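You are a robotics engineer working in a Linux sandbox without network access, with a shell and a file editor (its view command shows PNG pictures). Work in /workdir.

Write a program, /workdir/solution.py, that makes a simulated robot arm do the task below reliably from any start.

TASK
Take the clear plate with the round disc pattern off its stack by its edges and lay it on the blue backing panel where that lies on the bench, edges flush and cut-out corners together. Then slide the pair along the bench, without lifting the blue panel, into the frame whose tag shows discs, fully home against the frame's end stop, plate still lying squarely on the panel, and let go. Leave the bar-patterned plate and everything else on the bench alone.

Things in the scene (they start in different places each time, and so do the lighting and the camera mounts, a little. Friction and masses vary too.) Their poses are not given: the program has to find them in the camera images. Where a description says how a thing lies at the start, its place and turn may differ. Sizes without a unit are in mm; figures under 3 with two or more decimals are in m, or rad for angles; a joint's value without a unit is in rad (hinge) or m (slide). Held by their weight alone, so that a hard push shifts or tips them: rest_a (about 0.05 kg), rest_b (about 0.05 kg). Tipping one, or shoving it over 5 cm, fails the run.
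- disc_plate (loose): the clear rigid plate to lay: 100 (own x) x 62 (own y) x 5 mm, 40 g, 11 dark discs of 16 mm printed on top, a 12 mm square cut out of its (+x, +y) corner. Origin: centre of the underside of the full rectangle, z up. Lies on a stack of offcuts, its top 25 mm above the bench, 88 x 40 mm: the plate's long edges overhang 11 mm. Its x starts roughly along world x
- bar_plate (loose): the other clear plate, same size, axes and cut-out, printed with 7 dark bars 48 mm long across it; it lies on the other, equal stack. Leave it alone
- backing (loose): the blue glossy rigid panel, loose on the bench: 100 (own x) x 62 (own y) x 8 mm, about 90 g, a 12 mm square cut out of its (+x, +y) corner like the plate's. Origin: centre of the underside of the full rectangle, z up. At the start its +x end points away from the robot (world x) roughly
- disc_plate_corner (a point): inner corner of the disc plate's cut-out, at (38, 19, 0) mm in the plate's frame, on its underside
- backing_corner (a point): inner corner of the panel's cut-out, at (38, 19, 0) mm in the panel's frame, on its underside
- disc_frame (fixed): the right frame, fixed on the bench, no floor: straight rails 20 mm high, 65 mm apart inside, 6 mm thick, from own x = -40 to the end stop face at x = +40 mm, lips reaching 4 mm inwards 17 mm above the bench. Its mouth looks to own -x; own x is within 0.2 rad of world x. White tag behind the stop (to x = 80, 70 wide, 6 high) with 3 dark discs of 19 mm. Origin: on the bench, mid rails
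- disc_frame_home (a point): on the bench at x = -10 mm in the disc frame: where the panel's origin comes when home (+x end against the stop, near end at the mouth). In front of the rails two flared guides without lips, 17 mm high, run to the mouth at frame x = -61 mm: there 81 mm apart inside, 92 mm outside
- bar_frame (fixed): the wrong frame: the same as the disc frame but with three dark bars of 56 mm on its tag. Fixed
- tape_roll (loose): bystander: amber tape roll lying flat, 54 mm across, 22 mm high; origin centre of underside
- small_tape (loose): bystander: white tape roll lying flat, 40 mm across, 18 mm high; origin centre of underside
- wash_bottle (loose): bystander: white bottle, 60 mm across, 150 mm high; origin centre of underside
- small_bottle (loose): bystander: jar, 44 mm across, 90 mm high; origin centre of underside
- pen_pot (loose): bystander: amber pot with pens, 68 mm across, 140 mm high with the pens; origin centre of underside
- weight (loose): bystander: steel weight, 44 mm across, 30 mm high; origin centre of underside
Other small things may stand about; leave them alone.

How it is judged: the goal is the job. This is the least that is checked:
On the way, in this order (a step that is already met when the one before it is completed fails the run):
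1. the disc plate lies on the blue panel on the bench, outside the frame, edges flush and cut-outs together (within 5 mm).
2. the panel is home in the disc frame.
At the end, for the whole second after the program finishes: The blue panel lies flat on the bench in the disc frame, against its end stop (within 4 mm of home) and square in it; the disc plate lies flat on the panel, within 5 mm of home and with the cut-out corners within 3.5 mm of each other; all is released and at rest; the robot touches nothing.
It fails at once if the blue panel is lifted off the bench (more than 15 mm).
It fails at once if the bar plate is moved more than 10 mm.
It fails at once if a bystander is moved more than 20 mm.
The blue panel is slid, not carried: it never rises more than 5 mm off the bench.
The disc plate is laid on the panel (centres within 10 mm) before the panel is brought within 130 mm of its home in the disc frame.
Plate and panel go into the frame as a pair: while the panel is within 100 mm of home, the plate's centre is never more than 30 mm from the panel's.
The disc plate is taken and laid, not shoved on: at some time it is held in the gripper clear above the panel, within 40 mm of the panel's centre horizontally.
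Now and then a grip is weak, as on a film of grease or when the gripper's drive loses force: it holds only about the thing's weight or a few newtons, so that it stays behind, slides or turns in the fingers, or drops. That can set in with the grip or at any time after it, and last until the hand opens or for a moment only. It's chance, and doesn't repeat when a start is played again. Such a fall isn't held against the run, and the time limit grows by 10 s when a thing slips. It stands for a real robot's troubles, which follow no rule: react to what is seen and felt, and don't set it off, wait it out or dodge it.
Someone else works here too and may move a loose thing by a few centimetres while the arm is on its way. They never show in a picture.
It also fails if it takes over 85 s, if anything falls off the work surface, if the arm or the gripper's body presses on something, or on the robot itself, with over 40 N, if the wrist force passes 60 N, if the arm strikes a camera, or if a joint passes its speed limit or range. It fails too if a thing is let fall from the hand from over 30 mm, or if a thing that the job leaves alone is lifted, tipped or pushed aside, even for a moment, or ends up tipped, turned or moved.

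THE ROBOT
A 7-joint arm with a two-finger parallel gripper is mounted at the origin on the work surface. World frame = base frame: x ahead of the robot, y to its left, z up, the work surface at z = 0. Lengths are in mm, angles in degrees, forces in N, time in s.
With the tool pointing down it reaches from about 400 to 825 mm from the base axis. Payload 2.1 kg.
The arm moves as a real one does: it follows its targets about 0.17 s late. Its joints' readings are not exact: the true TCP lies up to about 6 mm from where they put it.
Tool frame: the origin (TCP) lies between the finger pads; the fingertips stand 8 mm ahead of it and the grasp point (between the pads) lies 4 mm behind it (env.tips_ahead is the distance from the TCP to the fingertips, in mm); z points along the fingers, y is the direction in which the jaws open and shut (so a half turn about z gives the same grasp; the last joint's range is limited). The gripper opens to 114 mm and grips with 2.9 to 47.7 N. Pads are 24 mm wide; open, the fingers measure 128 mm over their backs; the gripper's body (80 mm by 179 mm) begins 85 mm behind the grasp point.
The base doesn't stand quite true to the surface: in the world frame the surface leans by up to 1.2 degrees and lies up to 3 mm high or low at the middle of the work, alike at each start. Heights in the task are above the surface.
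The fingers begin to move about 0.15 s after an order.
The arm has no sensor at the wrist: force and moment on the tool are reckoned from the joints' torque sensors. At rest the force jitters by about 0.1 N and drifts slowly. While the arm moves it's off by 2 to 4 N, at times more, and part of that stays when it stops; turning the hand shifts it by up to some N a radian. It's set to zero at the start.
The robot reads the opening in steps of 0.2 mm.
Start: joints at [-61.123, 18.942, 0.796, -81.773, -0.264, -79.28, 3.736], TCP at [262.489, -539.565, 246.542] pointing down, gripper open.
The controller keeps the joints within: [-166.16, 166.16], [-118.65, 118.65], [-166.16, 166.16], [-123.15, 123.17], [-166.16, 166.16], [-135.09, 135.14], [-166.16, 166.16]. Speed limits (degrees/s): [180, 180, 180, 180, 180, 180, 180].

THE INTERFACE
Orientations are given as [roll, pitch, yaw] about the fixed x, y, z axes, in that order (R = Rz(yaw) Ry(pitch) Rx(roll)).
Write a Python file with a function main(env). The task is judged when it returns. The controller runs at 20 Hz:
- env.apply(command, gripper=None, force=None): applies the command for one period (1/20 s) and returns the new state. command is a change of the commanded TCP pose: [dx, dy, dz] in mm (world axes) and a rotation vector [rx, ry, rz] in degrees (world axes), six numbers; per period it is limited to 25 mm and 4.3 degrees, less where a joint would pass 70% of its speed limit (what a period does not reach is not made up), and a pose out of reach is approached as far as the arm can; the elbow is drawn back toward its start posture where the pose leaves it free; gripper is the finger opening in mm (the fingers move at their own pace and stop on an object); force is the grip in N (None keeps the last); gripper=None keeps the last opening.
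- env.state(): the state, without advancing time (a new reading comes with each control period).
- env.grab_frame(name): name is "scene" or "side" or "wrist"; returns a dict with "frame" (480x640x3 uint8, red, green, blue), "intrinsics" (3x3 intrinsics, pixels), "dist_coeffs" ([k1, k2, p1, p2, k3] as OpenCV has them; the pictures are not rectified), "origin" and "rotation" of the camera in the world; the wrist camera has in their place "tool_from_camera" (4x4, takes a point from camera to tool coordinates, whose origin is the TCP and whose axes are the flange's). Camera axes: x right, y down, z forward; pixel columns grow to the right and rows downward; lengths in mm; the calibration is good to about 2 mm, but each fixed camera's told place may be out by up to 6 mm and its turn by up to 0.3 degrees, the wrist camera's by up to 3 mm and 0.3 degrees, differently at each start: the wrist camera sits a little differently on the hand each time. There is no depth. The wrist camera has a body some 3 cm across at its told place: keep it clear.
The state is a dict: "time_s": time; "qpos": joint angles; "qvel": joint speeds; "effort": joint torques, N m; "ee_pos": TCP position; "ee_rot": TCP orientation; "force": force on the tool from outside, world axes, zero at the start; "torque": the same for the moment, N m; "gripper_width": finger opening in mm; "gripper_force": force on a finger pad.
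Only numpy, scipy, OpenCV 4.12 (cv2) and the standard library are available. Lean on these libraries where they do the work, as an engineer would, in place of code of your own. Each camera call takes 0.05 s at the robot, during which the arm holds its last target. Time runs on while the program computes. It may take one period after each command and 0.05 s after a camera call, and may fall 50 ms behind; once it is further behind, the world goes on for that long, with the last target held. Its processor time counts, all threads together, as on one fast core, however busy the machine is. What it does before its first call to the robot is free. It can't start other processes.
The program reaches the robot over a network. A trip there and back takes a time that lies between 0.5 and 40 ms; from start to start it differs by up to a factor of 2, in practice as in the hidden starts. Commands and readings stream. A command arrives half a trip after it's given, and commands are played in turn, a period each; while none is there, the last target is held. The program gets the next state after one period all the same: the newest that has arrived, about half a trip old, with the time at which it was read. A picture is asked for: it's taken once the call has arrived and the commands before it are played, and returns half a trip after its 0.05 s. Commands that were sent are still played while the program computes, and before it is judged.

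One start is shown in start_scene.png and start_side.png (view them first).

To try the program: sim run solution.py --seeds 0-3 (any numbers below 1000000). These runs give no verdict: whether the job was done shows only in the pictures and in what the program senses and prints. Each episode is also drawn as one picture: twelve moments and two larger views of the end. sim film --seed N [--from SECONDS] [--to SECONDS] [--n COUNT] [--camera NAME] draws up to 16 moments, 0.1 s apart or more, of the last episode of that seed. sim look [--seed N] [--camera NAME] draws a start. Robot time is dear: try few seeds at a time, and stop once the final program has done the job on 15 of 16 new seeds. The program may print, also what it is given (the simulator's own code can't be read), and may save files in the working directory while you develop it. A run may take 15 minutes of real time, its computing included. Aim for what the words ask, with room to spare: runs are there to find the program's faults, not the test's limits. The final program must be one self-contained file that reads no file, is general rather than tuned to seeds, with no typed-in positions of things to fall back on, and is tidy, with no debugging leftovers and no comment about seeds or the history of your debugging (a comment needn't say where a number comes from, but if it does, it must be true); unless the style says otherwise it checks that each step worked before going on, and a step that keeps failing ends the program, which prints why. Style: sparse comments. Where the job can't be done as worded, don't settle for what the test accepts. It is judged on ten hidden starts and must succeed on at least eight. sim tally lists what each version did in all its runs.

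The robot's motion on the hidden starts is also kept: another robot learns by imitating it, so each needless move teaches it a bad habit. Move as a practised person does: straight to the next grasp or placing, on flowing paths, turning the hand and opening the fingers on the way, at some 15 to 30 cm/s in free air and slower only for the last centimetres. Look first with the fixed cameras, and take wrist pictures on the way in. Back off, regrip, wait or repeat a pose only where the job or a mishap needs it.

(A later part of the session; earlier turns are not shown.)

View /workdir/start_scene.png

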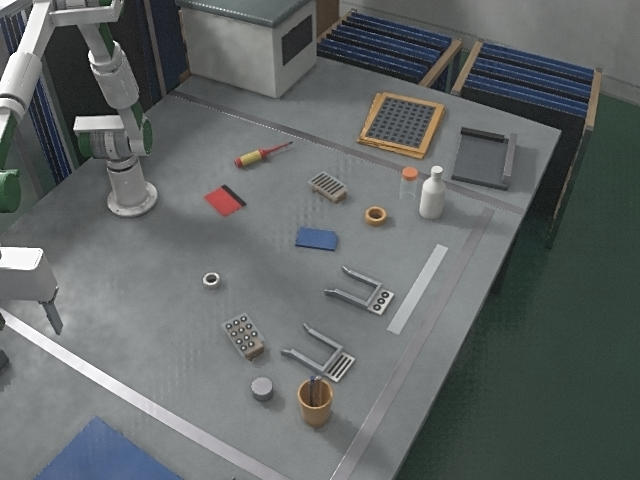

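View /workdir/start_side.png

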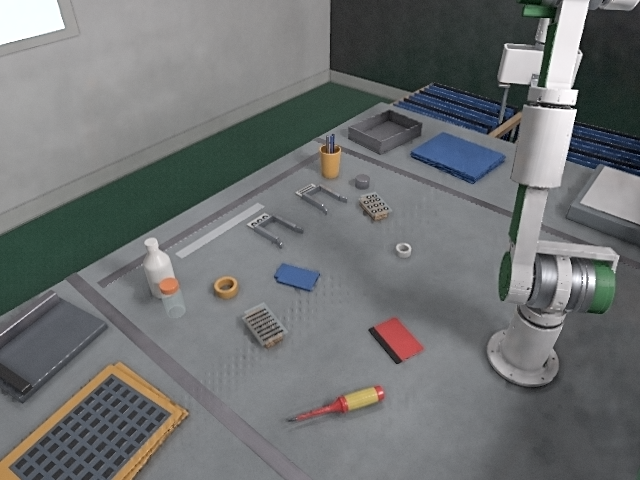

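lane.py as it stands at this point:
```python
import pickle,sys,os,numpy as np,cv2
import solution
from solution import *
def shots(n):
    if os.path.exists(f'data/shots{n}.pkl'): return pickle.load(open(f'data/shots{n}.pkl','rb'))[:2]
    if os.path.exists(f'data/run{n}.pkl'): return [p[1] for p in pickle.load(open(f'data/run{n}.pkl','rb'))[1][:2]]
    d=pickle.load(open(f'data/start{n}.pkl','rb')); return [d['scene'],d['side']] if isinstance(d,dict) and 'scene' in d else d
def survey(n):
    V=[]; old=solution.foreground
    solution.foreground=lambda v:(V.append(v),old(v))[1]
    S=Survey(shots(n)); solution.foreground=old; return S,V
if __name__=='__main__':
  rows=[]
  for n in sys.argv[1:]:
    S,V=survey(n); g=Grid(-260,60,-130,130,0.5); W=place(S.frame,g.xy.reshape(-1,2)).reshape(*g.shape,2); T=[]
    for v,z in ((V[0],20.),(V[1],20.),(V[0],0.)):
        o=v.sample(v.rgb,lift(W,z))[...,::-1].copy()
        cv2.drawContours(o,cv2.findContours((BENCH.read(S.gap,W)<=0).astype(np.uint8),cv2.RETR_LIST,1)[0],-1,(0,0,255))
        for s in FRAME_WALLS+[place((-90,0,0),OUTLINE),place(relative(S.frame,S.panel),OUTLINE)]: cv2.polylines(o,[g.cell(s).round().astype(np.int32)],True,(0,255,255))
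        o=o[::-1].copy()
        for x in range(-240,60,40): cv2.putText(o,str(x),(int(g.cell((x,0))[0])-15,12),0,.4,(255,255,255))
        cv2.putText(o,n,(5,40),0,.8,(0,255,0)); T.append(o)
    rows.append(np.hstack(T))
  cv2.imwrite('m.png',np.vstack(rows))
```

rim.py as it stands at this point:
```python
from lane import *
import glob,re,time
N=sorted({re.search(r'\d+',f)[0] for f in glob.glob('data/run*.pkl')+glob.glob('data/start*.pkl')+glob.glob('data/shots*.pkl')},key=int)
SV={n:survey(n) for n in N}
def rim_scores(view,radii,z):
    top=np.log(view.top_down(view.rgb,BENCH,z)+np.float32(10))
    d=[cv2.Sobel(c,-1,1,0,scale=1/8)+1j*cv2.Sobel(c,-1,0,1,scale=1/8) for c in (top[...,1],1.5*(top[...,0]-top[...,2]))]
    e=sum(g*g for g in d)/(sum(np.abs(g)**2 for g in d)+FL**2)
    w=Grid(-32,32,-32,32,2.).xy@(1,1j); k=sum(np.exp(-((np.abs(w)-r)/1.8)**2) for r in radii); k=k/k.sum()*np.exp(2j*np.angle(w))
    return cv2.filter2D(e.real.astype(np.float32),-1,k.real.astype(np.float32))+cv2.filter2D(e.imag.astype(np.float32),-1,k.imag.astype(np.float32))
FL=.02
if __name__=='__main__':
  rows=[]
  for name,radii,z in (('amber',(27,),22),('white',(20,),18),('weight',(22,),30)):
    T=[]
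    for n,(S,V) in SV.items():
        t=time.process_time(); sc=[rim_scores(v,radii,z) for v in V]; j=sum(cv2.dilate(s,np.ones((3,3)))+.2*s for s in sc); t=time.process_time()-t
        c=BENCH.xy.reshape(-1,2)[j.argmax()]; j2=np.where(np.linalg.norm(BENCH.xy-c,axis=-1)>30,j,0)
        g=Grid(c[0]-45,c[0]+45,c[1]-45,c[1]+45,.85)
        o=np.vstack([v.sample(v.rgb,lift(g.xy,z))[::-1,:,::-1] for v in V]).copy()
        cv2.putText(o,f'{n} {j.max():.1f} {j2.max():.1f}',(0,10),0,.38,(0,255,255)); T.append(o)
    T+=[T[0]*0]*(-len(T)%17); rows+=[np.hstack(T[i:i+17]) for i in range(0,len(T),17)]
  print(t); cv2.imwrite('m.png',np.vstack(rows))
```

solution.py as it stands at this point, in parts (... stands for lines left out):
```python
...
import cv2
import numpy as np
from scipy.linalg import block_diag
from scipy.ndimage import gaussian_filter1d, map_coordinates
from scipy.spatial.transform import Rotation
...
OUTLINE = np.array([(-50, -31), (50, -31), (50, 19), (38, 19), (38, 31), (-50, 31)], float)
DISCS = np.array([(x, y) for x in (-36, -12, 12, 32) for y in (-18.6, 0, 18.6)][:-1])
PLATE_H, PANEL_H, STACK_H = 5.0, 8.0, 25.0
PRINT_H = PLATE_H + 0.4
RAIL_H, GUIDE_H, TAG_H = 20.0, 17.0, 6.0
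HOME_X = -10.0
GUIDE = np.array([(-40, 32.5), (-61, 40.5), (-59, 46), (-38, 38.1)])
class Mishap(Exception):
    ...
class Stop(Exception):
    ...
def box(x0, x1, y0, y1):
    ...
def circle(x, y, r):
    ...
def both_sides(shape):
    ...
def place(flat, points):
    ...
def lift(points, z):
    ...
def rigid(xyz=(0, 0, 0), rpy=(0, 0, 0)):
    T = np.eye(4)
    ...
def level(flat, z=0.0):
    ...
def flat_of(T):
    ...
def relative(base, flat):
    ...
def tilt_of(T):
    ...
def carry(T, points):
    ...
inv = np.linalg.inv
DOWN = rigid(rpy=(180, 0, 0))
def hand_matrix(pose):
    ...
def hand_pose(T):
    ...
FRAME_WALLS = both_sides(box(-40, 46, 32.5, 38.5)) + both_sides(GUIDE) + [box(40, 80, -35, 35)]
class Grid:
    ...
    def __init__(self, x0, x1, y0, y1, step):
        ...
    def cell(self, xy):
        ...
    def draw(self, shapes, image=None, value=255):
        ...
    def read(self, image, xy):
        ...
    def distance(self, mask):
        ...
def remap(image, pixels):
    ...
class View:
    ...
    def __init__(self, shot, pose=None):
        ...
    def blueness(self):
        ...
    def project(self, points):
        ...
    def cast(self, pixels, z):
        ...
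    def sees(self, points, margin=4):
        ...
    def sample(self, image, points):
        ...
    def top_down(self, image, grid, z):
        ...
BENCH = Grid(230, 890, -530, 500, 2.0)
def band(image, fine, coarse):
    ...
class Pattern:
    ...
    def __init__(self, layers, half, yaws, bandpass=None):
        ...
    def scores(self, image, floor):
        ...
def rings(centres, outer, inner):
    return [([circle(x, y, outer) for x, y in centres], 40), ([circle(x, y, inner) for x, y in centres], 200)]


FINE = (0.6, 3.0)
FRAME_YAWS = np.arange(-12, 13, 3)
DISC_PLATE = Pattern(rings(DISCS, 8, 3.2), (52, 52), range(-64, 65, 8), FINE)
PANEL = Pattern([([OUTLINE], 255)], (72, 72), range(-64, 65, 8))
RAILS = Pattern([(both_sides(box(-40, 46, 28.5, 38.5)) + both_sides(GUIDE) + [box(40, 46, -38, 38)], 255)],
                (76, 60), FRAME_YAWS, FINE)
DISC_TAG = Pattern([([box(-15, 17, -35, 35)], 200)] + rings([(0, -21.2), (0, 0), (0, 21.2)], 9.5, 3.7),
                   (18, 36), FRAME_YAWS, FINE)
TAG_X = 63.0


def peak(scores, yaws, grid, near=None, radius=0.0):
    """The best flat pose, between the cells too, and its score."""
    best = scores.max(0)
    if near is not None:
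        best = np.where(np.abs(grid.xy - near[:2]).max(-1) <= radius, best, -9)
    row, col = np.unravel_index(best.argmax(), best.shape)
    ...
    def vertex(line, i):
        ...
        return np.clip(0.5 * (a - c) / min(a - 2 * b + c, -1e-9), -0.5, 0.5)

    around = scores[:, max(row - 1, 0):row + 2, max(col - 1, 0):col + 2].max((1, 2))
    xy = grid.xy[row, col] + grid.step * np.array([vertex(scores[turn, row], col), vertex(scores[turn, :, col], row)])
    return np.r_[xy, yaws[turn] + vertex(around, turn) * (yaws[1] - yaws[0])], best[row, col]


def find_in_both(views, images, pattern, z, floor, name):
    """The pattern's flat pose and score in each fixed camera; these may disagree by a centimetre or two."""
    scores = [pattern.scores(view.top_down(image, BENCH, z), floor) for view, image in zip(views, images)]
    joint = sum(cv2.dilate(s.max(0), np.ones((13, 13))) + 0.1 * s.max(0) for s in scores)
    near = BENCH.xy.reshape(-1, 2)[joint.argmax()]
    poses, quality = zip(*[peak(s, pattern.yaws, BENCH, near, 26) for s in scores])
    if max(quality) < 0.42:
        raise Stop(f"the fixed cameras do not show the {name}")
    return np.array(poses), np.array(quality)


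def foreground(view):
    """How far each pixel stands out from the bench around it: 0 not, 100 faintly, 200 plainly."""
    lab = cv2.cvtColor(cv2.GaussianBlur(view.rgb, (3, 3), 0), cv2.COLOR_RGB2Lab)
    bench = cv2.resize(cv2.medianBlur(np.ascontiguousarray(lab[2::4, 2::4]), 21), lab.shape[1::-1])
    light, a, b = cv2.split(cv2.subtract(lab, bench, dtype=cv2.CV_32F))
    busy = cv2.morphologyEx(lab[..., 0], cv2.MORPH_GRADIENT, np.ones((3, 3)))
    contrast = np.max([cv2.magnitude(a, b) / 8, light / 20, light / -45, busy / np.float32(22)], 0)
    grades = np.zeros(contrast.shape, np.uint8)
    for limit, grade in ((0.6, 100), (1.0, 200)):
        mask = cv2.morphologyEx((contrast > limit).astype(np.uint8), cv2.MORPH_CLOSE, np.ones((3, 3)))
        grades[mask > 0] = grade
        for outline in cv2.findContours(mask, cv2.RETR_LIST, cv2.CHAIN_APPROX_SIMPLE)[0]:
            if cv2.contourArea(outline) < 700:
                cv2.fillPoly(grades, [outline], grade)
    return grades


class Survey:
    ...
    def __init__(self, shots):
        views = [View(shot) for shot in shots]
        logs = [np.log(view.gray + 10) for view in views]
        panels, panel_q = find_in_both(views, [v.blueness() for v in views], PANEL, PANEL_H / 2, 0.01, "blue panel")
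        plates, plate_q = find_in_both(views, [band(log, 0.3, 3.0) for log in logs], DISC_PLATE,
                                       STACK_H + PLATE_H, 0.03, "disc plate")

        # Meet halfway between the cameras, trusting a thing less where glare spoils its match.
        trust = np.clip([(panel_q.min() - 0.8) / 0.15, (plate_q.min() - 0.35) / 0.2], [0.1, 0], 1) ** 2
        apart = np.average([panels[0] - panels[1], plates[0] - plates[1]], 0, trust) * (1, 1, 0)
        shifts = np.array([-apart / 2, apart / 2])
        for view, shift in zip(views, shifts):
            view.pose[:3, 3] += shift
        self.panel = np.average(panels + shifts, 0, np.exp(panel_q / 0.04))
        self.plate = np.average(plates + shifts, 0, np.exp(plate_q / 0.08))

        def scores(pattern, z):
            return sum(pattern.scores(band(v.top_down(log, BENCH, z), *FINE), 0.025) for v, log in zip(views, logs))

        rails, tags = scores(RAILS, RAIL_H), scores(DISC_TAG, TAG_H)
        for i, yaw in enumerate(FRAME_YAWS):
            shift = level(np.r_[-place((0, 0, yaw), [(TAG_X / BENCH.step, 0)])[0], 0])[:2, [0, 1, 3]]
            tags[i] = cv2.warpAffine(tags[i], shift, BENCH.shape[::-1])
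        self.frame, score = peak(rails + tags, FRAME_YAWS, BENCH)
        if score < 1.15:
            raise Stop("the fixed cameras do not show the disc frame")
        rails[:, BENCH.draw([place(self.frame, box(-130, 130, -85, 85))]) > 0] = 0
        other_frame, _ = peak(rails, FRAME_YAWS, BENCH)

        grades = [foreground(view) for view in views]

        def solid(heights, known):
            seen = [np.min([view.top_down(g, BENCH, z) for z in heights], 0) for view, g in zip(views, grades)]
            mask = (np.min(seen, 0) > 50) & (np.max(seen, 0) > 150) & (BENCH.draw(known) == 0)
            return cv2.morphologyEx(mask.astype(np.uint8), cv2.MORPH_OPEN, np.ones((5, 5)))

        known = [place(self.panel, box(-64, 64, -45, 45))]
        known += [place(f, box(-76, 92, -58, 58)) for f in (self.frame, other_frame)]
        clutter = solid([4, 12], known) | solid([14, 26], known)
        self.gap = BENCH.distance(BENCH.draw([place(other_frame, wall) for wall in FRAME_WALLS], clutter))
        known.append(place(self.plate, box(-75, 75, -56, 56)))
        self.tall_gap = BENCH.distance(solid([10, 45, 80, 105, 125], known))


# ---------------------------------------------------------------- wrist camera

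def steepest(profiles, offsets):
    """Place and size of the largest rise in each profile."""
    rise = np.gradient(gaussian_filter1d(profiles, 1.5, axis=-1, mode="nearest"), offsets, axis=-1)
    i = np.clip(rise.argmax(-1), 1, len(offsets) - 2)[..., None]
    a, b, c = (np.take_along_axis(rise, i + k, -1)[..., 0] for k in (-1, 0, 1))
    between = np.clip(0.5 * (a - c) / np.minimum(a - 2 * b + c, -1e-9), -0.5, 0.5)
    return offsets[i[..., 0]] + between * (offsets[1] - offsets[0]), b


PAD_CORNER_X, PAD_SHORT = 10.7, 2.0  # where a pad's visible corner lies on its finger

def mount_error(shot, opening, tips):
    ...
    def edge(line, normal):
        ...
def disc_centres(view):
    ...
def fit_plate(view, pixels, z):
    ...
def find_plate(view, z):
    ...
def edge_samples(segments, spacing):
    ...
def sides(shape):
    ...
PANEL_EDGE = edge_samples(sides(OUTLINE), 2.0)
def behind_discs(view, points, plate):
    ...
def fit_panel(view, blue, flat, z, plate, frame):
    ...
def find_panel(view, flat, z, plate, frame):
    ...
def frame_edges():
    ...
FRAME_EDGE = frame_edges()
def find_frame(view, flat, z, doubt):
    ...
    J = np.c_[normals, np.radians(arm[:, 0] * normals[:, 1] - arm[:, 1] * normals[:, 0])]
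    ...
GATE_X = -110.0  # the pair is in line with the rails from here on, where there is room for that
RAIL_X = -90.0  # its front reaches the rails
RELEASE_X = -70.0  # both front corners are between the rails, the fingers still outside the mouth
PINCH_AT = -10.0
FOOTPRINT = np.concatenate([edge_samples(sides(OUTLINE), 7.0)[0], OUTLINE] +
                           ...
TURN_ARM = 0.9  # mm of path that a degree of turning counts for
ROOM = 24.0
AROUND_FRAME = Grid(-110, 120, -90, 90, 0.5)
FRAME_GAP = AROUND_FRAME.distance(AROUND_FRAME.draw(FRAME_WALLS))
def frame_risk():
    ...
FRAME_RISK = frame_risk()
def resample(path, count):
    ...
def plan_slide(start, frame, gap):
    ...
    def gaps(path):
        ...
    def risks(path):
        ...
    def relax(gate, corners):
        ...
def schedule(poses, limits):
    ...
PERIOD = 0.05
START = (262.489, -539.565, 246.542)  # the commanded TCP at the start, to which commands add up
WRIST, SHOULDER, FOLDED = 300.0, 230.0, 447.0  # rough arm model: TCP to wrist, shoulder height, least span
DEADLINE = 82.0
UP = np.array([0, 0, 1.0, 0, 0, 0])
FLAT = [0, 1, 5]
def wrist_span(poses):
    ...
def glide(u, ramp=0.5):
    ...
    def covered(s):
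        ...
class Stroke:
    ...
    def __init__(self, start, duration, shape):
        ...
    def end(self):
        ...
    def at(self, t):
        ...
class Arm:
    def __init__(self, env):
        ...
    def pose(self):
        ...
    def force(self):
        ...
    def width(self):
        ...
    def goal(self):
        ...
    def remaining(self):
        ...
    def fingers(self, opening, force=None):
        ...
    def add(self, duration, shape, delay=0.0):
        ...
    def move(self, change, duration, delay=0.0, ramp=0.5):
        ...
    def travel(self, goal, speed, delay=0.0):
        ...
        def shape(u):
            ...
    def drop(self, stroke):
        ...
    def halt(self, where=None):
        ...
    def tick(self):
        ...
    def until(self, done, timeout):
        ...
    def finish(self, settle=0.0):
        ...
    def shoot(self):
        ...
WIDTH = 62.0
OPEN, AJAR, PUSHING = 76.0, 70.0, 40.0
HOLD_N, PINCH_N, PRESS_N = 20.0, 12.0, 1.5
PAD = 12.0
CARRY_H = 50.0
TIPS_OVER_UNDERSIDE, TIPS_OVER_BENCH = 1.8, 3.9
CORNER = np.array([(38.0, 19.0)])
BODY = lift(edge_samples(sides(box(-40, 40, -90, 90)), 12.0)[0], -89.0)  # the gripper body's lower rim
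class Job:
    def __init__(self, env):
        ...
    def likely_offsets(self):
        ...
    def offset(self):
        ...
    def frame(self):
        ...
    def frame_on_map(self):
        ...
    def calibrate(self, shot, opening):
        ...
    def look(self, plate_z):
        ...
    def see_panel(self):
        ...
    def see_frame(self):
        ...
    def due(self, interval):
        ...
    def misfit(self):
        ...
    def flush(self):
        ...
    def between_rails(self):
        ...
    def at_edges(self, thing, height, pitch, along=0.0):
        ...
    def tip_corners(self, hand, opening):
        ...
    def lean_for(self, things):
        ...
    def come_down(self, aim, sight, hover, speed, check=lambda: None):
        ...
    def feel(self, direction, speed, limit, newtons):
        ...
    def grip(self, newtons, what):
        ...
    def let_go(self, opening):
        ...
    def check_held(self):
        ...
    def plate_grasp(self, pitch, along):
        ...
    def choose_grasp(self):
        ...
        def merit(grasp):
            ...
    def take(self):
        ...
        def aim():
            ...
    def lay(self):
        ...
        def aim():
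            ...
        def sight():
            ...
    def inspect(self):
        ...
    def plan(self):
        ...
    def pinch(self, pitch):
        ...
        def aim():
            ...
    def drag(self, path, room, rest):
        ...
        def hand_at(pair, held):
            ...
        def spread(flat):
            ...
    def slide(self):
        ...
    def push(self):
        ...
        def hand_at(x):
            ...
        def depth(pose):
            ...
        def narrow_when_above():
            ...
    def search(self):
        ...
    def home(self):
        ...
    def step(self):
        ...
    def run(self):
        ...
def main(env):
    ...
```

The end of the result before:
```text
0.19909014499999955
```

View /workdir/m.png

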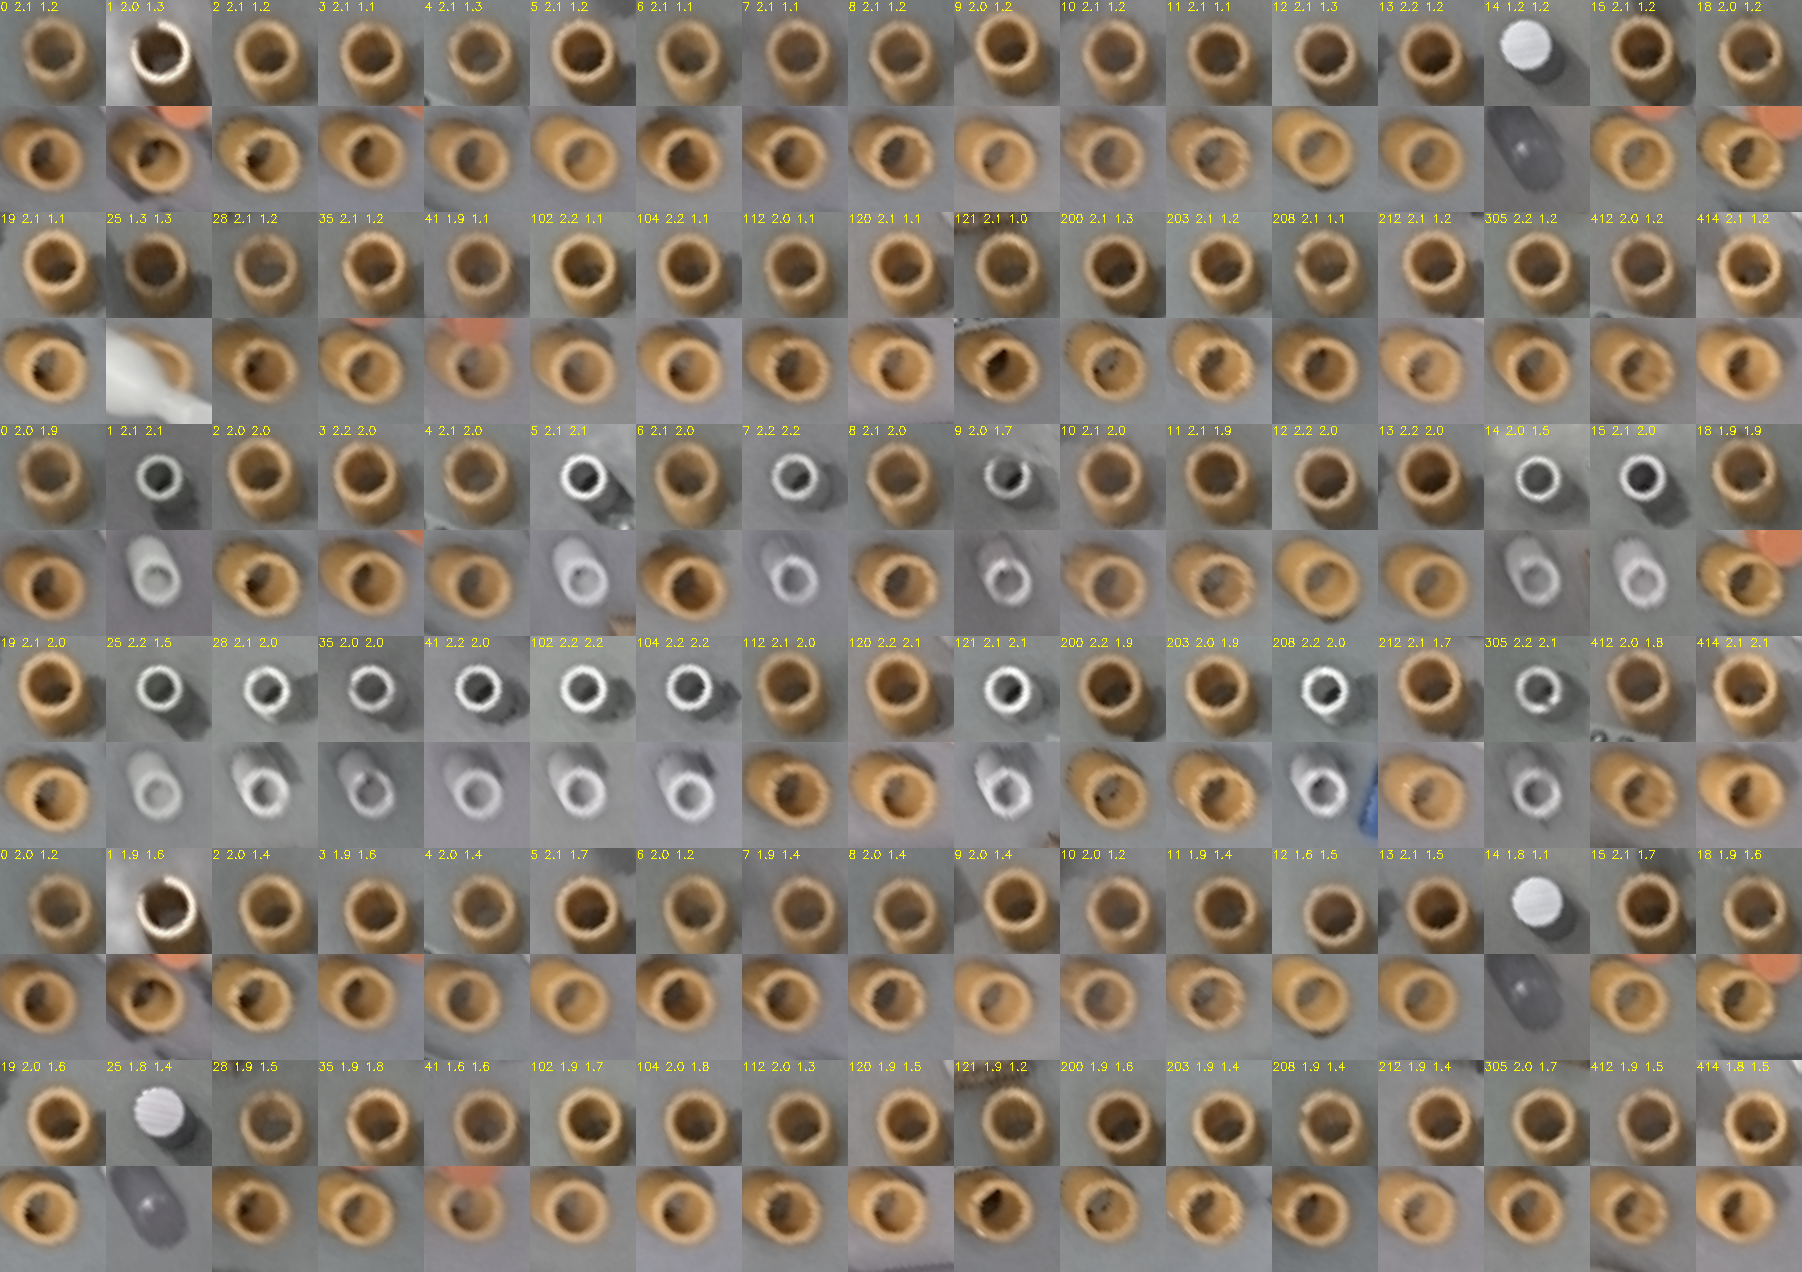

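```bash
cd /workdir && cat > rim.py <<'E'
from lane import *
import glob,re,time
N=sorted({re.search(r'\d+',f)[0] for f in glob.glob('data/run*.pkl')+glob.glob('data/start*.pkl')+glob.glob('data/shots*.pkl')},key=int)
SV={n:survey(n) for n in N}
def rim_scores(view, radius, z):
    red, green, blue = cv2.split(np.log(view.top_down(view.rgb, BENCH, z) + np.float32(10)))
    (gx, gy), (tx, ty) = ([cv2.Sobel(c, -1, *d, scale=1 / 8) for d in ((1, 0), (0, 1))] for c in (green, 1.5 * (red - blue)))
    xx, yy, xy = gx * gx + tx * tx, gy * gy + ty * ty, gx * gy + tx * ty
    norm = xx + yy + FL ** 2
    w = Grid(-32, 32, -32, 32, BENCH.step).xy @ (1, 1j)
    rim = np.exp(-((np.abs(w) - radius) / 1.8) ** 2)
    rim = (rim / rim.sum() * np.exp(2j * np.angle(w))).astype(np.complex64)
    return cv2.filter2D((xx - yy) / norm, -1, rim.real) + cv2.filter2D(2 * xy / norm, -1, rim.imag)
FL=.015
if __name__=='__main__':
  TT={k:[] for k in range(3)}
  for n,(S,V) in SV.items():
    t=time.process_time(); known=[]
    for k,(r,z) in enumerate(((27,22),(20,18),(22,30))):
        sc=[rim_scores(v,r,z) for v in V]; j=sum(cv2.dilate(s,np.ones((3,3)))+.2*s for s in sc); j[BENCH.draw(known)>0]=0
        c=BENCH.xy.reshape(-1,2)[j.argmax()]; j2=np.where(np.linalg.norm(BENCH.xy-c,axis=-1)>30,j,0)
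        if j.max()>1.5: known.append(circle(*c,r+20))
        g=Grid(c[0]-45,c[0]+45,c[1]-45,c[1]+45,.85)
        o=np.vstack([v.sample(v.rgb,lift(g.xy,z))[::-1,:,::-1] for v in V]).copy()
        cv2.putText(o,f'{n} {j.max():.2f} {j2.max():.1f}',(0,10),0,.38,(0,255,255)); TT[k].append(o)
    t=time.process_time()-t
  rows=[]
  for T in (TT[1],TT[2]): T+=[T[0]*0]*(-len(T)%17); rows+=[np.hstack(T[i:i+17]) for i in range(0,len(T),17)]
  B=[]
  for n,c in (('208',(-140,-24,1)),('414',(-184,-42,3)),('305',(-192,70,-11))):
    S,V=SV[n]; g=Grid(-75,75,-45,45,.5); W=place(flat_of(level(S.frame)@level(c)),g.xy.reshape(-1,2)).reshape(*g.shape,2)
    for v in V:
        o=v.sample(v.rgb,lift(W,30.))[::-1,:,::-1].copy(); cv2.polylines(o,[g.cell(OUTLINE*(1,-1)).astype(np.int32)],True,(0,255,255)); B.append(o)
  rows.append(np.hstack(B)[:,:rows[0].shape[1]])
  print(t); cv2.imwrite('m.png',np.vstack(rows))
E
python3 rim.py
```

View /workdir/m.png

```text
0.6218453079999975
```

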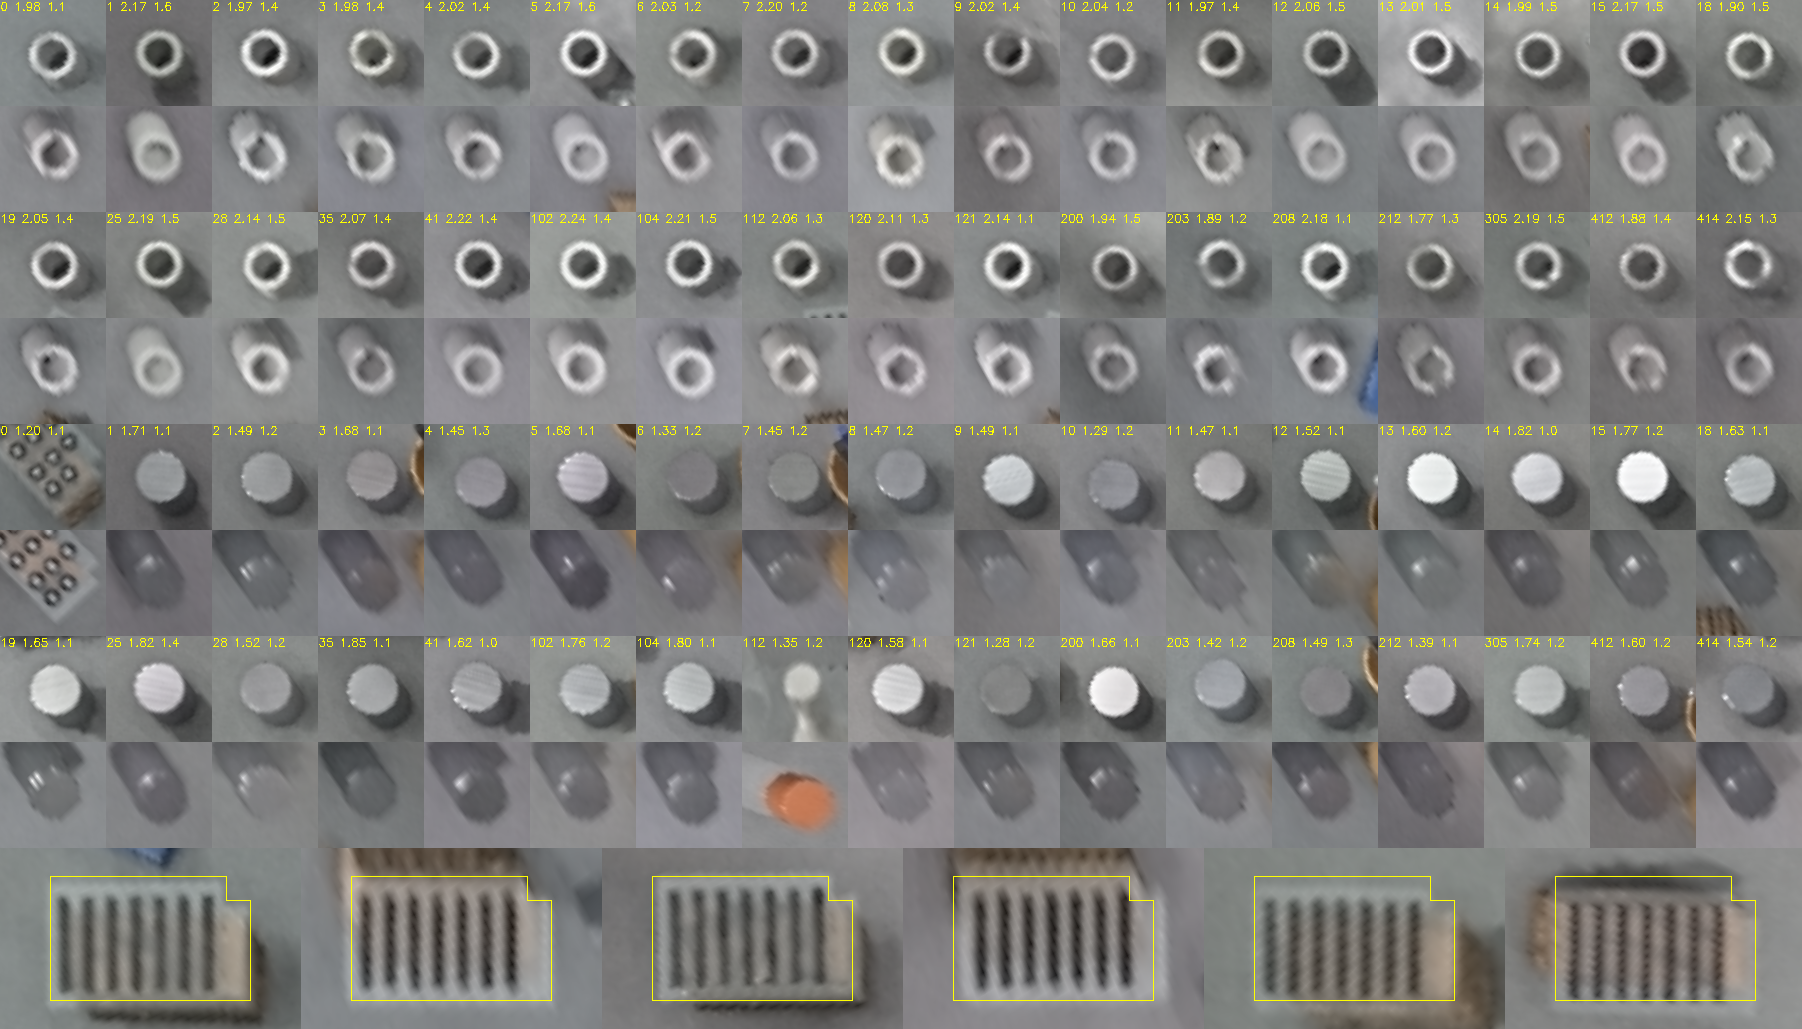

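```bash
cd /workdir && python3 - <<'E'
s=open('solution.py').read()
def rep(a,b):
    global s
    assert s.count(a)==1,a
    s=s.replace(a,b)
rep('''PANEL = Pattern(''','''BAR_PLATE = Pattern([([box(x - 3, x + 3, -24, 24) for x in range(-42, 31, 12)], 40)], (52, 52), range(-48, 49, 8), FINE)
PANEL = Pattern(''')
rep('''def foreground(view):''','''def rim_scores(view, radius, z):
    """How much of a circle of edges, light or dark, lies around each cell at height z."""
    red, green, blue = cv2.split(np.log(view.top_down(view.rgb, BENCH, z) + np.float32(10)))
    gx, gy, tx, ty = (cv2.Sobel(c, -1, *d, scale=1 / 8) for c in (green, 1.5 * (red - blue)) for d in ((1, 0), (0, 1)))
    xx, yy, xy = gx * gx + tx * tx, gy * gy + ty * ty, gx * gy + tx * ty
    norm = xx + yy + 0.015 ** 2
    w = Grid(-32, 32, -32, 32, BENCH.step).xy @ (1, 1j)
    rim = np.maximum(1 - np.abs(np.abs(w) - radius) / 3.2, 0)
    rim = rim / rim.sum() * np.exp(2j * np.angle(w))
    return cv2.filter2D((xx - yy) / norm, -1, rim.real) + cv2.filter2D(2 * xy / norm, -1, rim.imag)


def find_round(views, radius, z, least, taken):
    """The centre of a round thing of this radius and height, away from those already taken, or None."""
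    free = BENCH.draw([circle(x, y, 42) for x, y in taken]) == 0
    scores = [rim_scores(view, radius, z) * free for view in views]
    joint = sum(cv2.dilate(s, np.ones((3, 3))) + 0.2 * s for s in scores)
    near = BENCH.xy.reshape(-1, 2)[joint.argmax()]
    centres = [peak(s[None], (0, 1), BENCH, near, 5)[0][:2] for s in scores]
    return np.mean(centres, 0) if joint.max() > least else None


def foreground(view):''')
rep('''def find_in_both(views, images, pattern, z, floor, name):''','''def find_in_both(views, images, pattern, z, floor):''')
rep('''    if max(quality) < 0.42:
        raise Stop(f"the fixed cameras do not show the {name}")
''','')
rep('''        panels, panel_q = find_in_both(views, [v.blueness() for v in views], PANEL, PANEL_H / 2, 0.01, "blue panel")
        plates, plate_q = find_in_both(views, [band(log, 0.3, 3.0) for log in logs], DISC_PLATE,
                                       STACK_H + PLATE_H, 0.03, "disc plate")
''','''        details = [band(log, 0.3, 3.0) for log in logs]
        panels, panel_q = find_in_both(views, [v.blueness() for v in views], PANEL, PANEL_H / 2, 0.01)
        plates, plate_q = find_in_both(views, details, DISC_PLATE, STACK_H + PLATE_H, 0.03)
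        for name, quality in (("blue panel", panel_q), ("disc plate", plate_q)):
            if quality.max() < 0.42:
                raise Stop(f"the fixed cameras do not show the {name}")
''')
rep('''        clutter = solid([4, 12], known) | solid([14, 26], known)
        self.gap = BENCH.distance(BENCH.draw([place(other_frame, wall) for wall in FRAME_WALLS], clutter))
''','''        clutter = solid([4, 12], known) | solid([14, 26], known)

        # Things of known shape get their true outline in place of the blur and shadow around them.
        outlines = [place(self.plate, box(-45, 45, -21, 21))]
        blurs = [place(self.plate, box(-66, 66, -44, 44))]
        bars, bar_q = find_in_both(views, details, BAR_PLATE, STACK_H + PLATE_H, 0.03)
        if bar_q.min() > 0.4 and np.abs(bars[0] - bars[1]).max() < 9:
            outlines.append(place(bars.mean(0), box(-50, 50, -31, 31)))
            blurs.append(place(bars.mean(0), box(-70, 70, -48, 48)))
        centres = []
        for radius, height, least, blur in ROUND_THINGS:
            centre = find_round(views, radius, height, least, centres)
            if centre is not None:
                centres.append(centre)
                outlines.append(circle(*centre, radius))
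                blurs.append(circle(*centre, blur))
        outlines += [place(other_frame, wall) for wall in FRAME_WALLS]
        self.gap = BENCH.distance(BENCH.draw(outlines, BENCH.draw(blurs, clutter, 0)))
''')
rep("TAG_X = 63.0\n","TAG_X = 63.0\nROUND_THINGS = [(27, 22, 1.6, 48), (20, 18, 1.65, 36), (22, 30, 1.25, 0)]  # radius, height, least score, blur radius\n")
open('solution.py','w').write(s)
E
awk 'length>120' solution.py
cat > allmap.py <<'E'
from lane import *
import glob,re,time
N=sorted({re.search(r'\d+',f)[0] for f in glob.glob('data/run*.pkl')+glob.glob('data/start*.pkl')+glob.glob('data/shots*.pkl')},key=int)
T=[];old=solution.find_in_both;Q=[]
solution.find_in_both=lambda *a:(Q.append(old(*a)),Q[-1])[1]
for n in N:
    shots(n); t=time.process_time(); S,V=survey(n); t=time.process_time()-t
    g=Grid(300,800,-480,480,2.4); o=V[0].sample(V[0].rgb,lift(g.xy,22.))[...,::-1].copy()
    cv2.drawContours(o,cv2.findContours((BENCH.read(S.gap,g.xy)<=1).astype(np.uint8),cv2.RETR_LIST,1)[0],-1,(0,0,255))
    o=o[::-1].copy(); cv2.putText(o,n,(2,14),0,.5,(0,255,255)); T.append(o)
    print(n,round(t,2),Q[-1][1].round(2),(Q[-1][0][0]-Q[-1][0][1]).round(1),Q[-1][0][0][2].round())
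T+=[T[0]*0]*(-len(T)%9); cv2.imwrite('m.png',np.vstack([np.hstack(T[i:i+9]) for i in range(0,len(T),9)]))
E
python3 allmap.py
```

View /workdir/m.png

```text
0 1.64 [0.75 0.82] [-1.6 -5.7  0.2] 26.0
1 1.48 [0.31 0.77] [-0.1  2.2 -0.5] 11.0
2 1.32 [0.71 0.59] [ 0.8 -1.2  0.3] -28.0
3 1.3 [0.76 0.81] [ 0.1 -4.3  0.1] -16.0
4 1.3 [0.83 0.74] [ 0.  -4.3  0.1] -16.0
5 1.39 [0.6  0.79] [-2.1  2.3  0.9] -27.0
6 1.28 [0.72 0.72] [2.2 3.2 0.3] 5.0
7 1.31 [0.77 0.79] [ 2.1  1.8 -0.1] 14.0
8 1.36 [0.83 0.68] [-2.6  9.7  0.2] -16.0
9 1.3 [0.83 0.85] [ 0.2 12.2 -0.1] 24.0
10 1.31 [0.74 0.83] [-1.7 -5.6  0.2] 8.0
11 1.33 [0.7  0.78] [0.2 0.6 0.5] -16.0
12 1.31 [0.3  0.89] [10.  -1.8  5.1] -26.0
13 1.35 [0.71 0.87] [-0.7  3.5  0.4] -9.0
14 1.32 [0.75 0.87] [-0.   2.2  0.1] -9.0
15 1.35 [0.3  0.71] [ 0.8 -1.  -0.4] -23.0
18 1.33 [0.78 0.86] [-0.   0.4  0.3] 23.0
19 1.31 [0.74 0.72] [-0.3  4.5  0.8] -11.0
25 1.34 [0.45 0.81] [-1.6  5.5 -0.3] 12.0
28 1.48 [0.69 0.69] [-0.1 -1.8  0.1] 4.0
35 1.31 [0.68 0.75] [1.  4.8 0.5] 5.0
41 1.41 [0.49 0.75] [-2.4  5.2  0.2] 3.0
102 1.37 [0.71 0.72] [ 0.4 -0.2  0.4] -8.0
104 1.32 [0.61 0.81] [-3.7  7.2 -0.2] 2.0
112 1.32 [0.7  0.83] [-0.6  2.9  0.5] 7.0
120 1.38 [0.71 0.73] [-4.   3.4 -0.2] -8.0
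121 1.33 [0.8  0.73] [-2.2  0.  -0.2] -17.0
200 1.32 [0.27 0.76] [ 2.6 -0.3  4.9] 10.0
203 1.4 [0.73 0.73] [ 1.8  3.  -0.1] 5.0
208 1.33 [0.71 0.76] [-1.2  3.1 -0.2] 10.0
212 1.39 [0.84 0.84] [2.  2.7 0.2] 23.0
305 1.45 [0.83 0.78] [-0.2  4.5  0.5] -16.0
412 1.32 [0.76 0.78] [-1.4 -2.2 -0.3] -7.0
414 1.34 [0.67 0.8 ] [-2.1  0.8  0. ] 13.0
```

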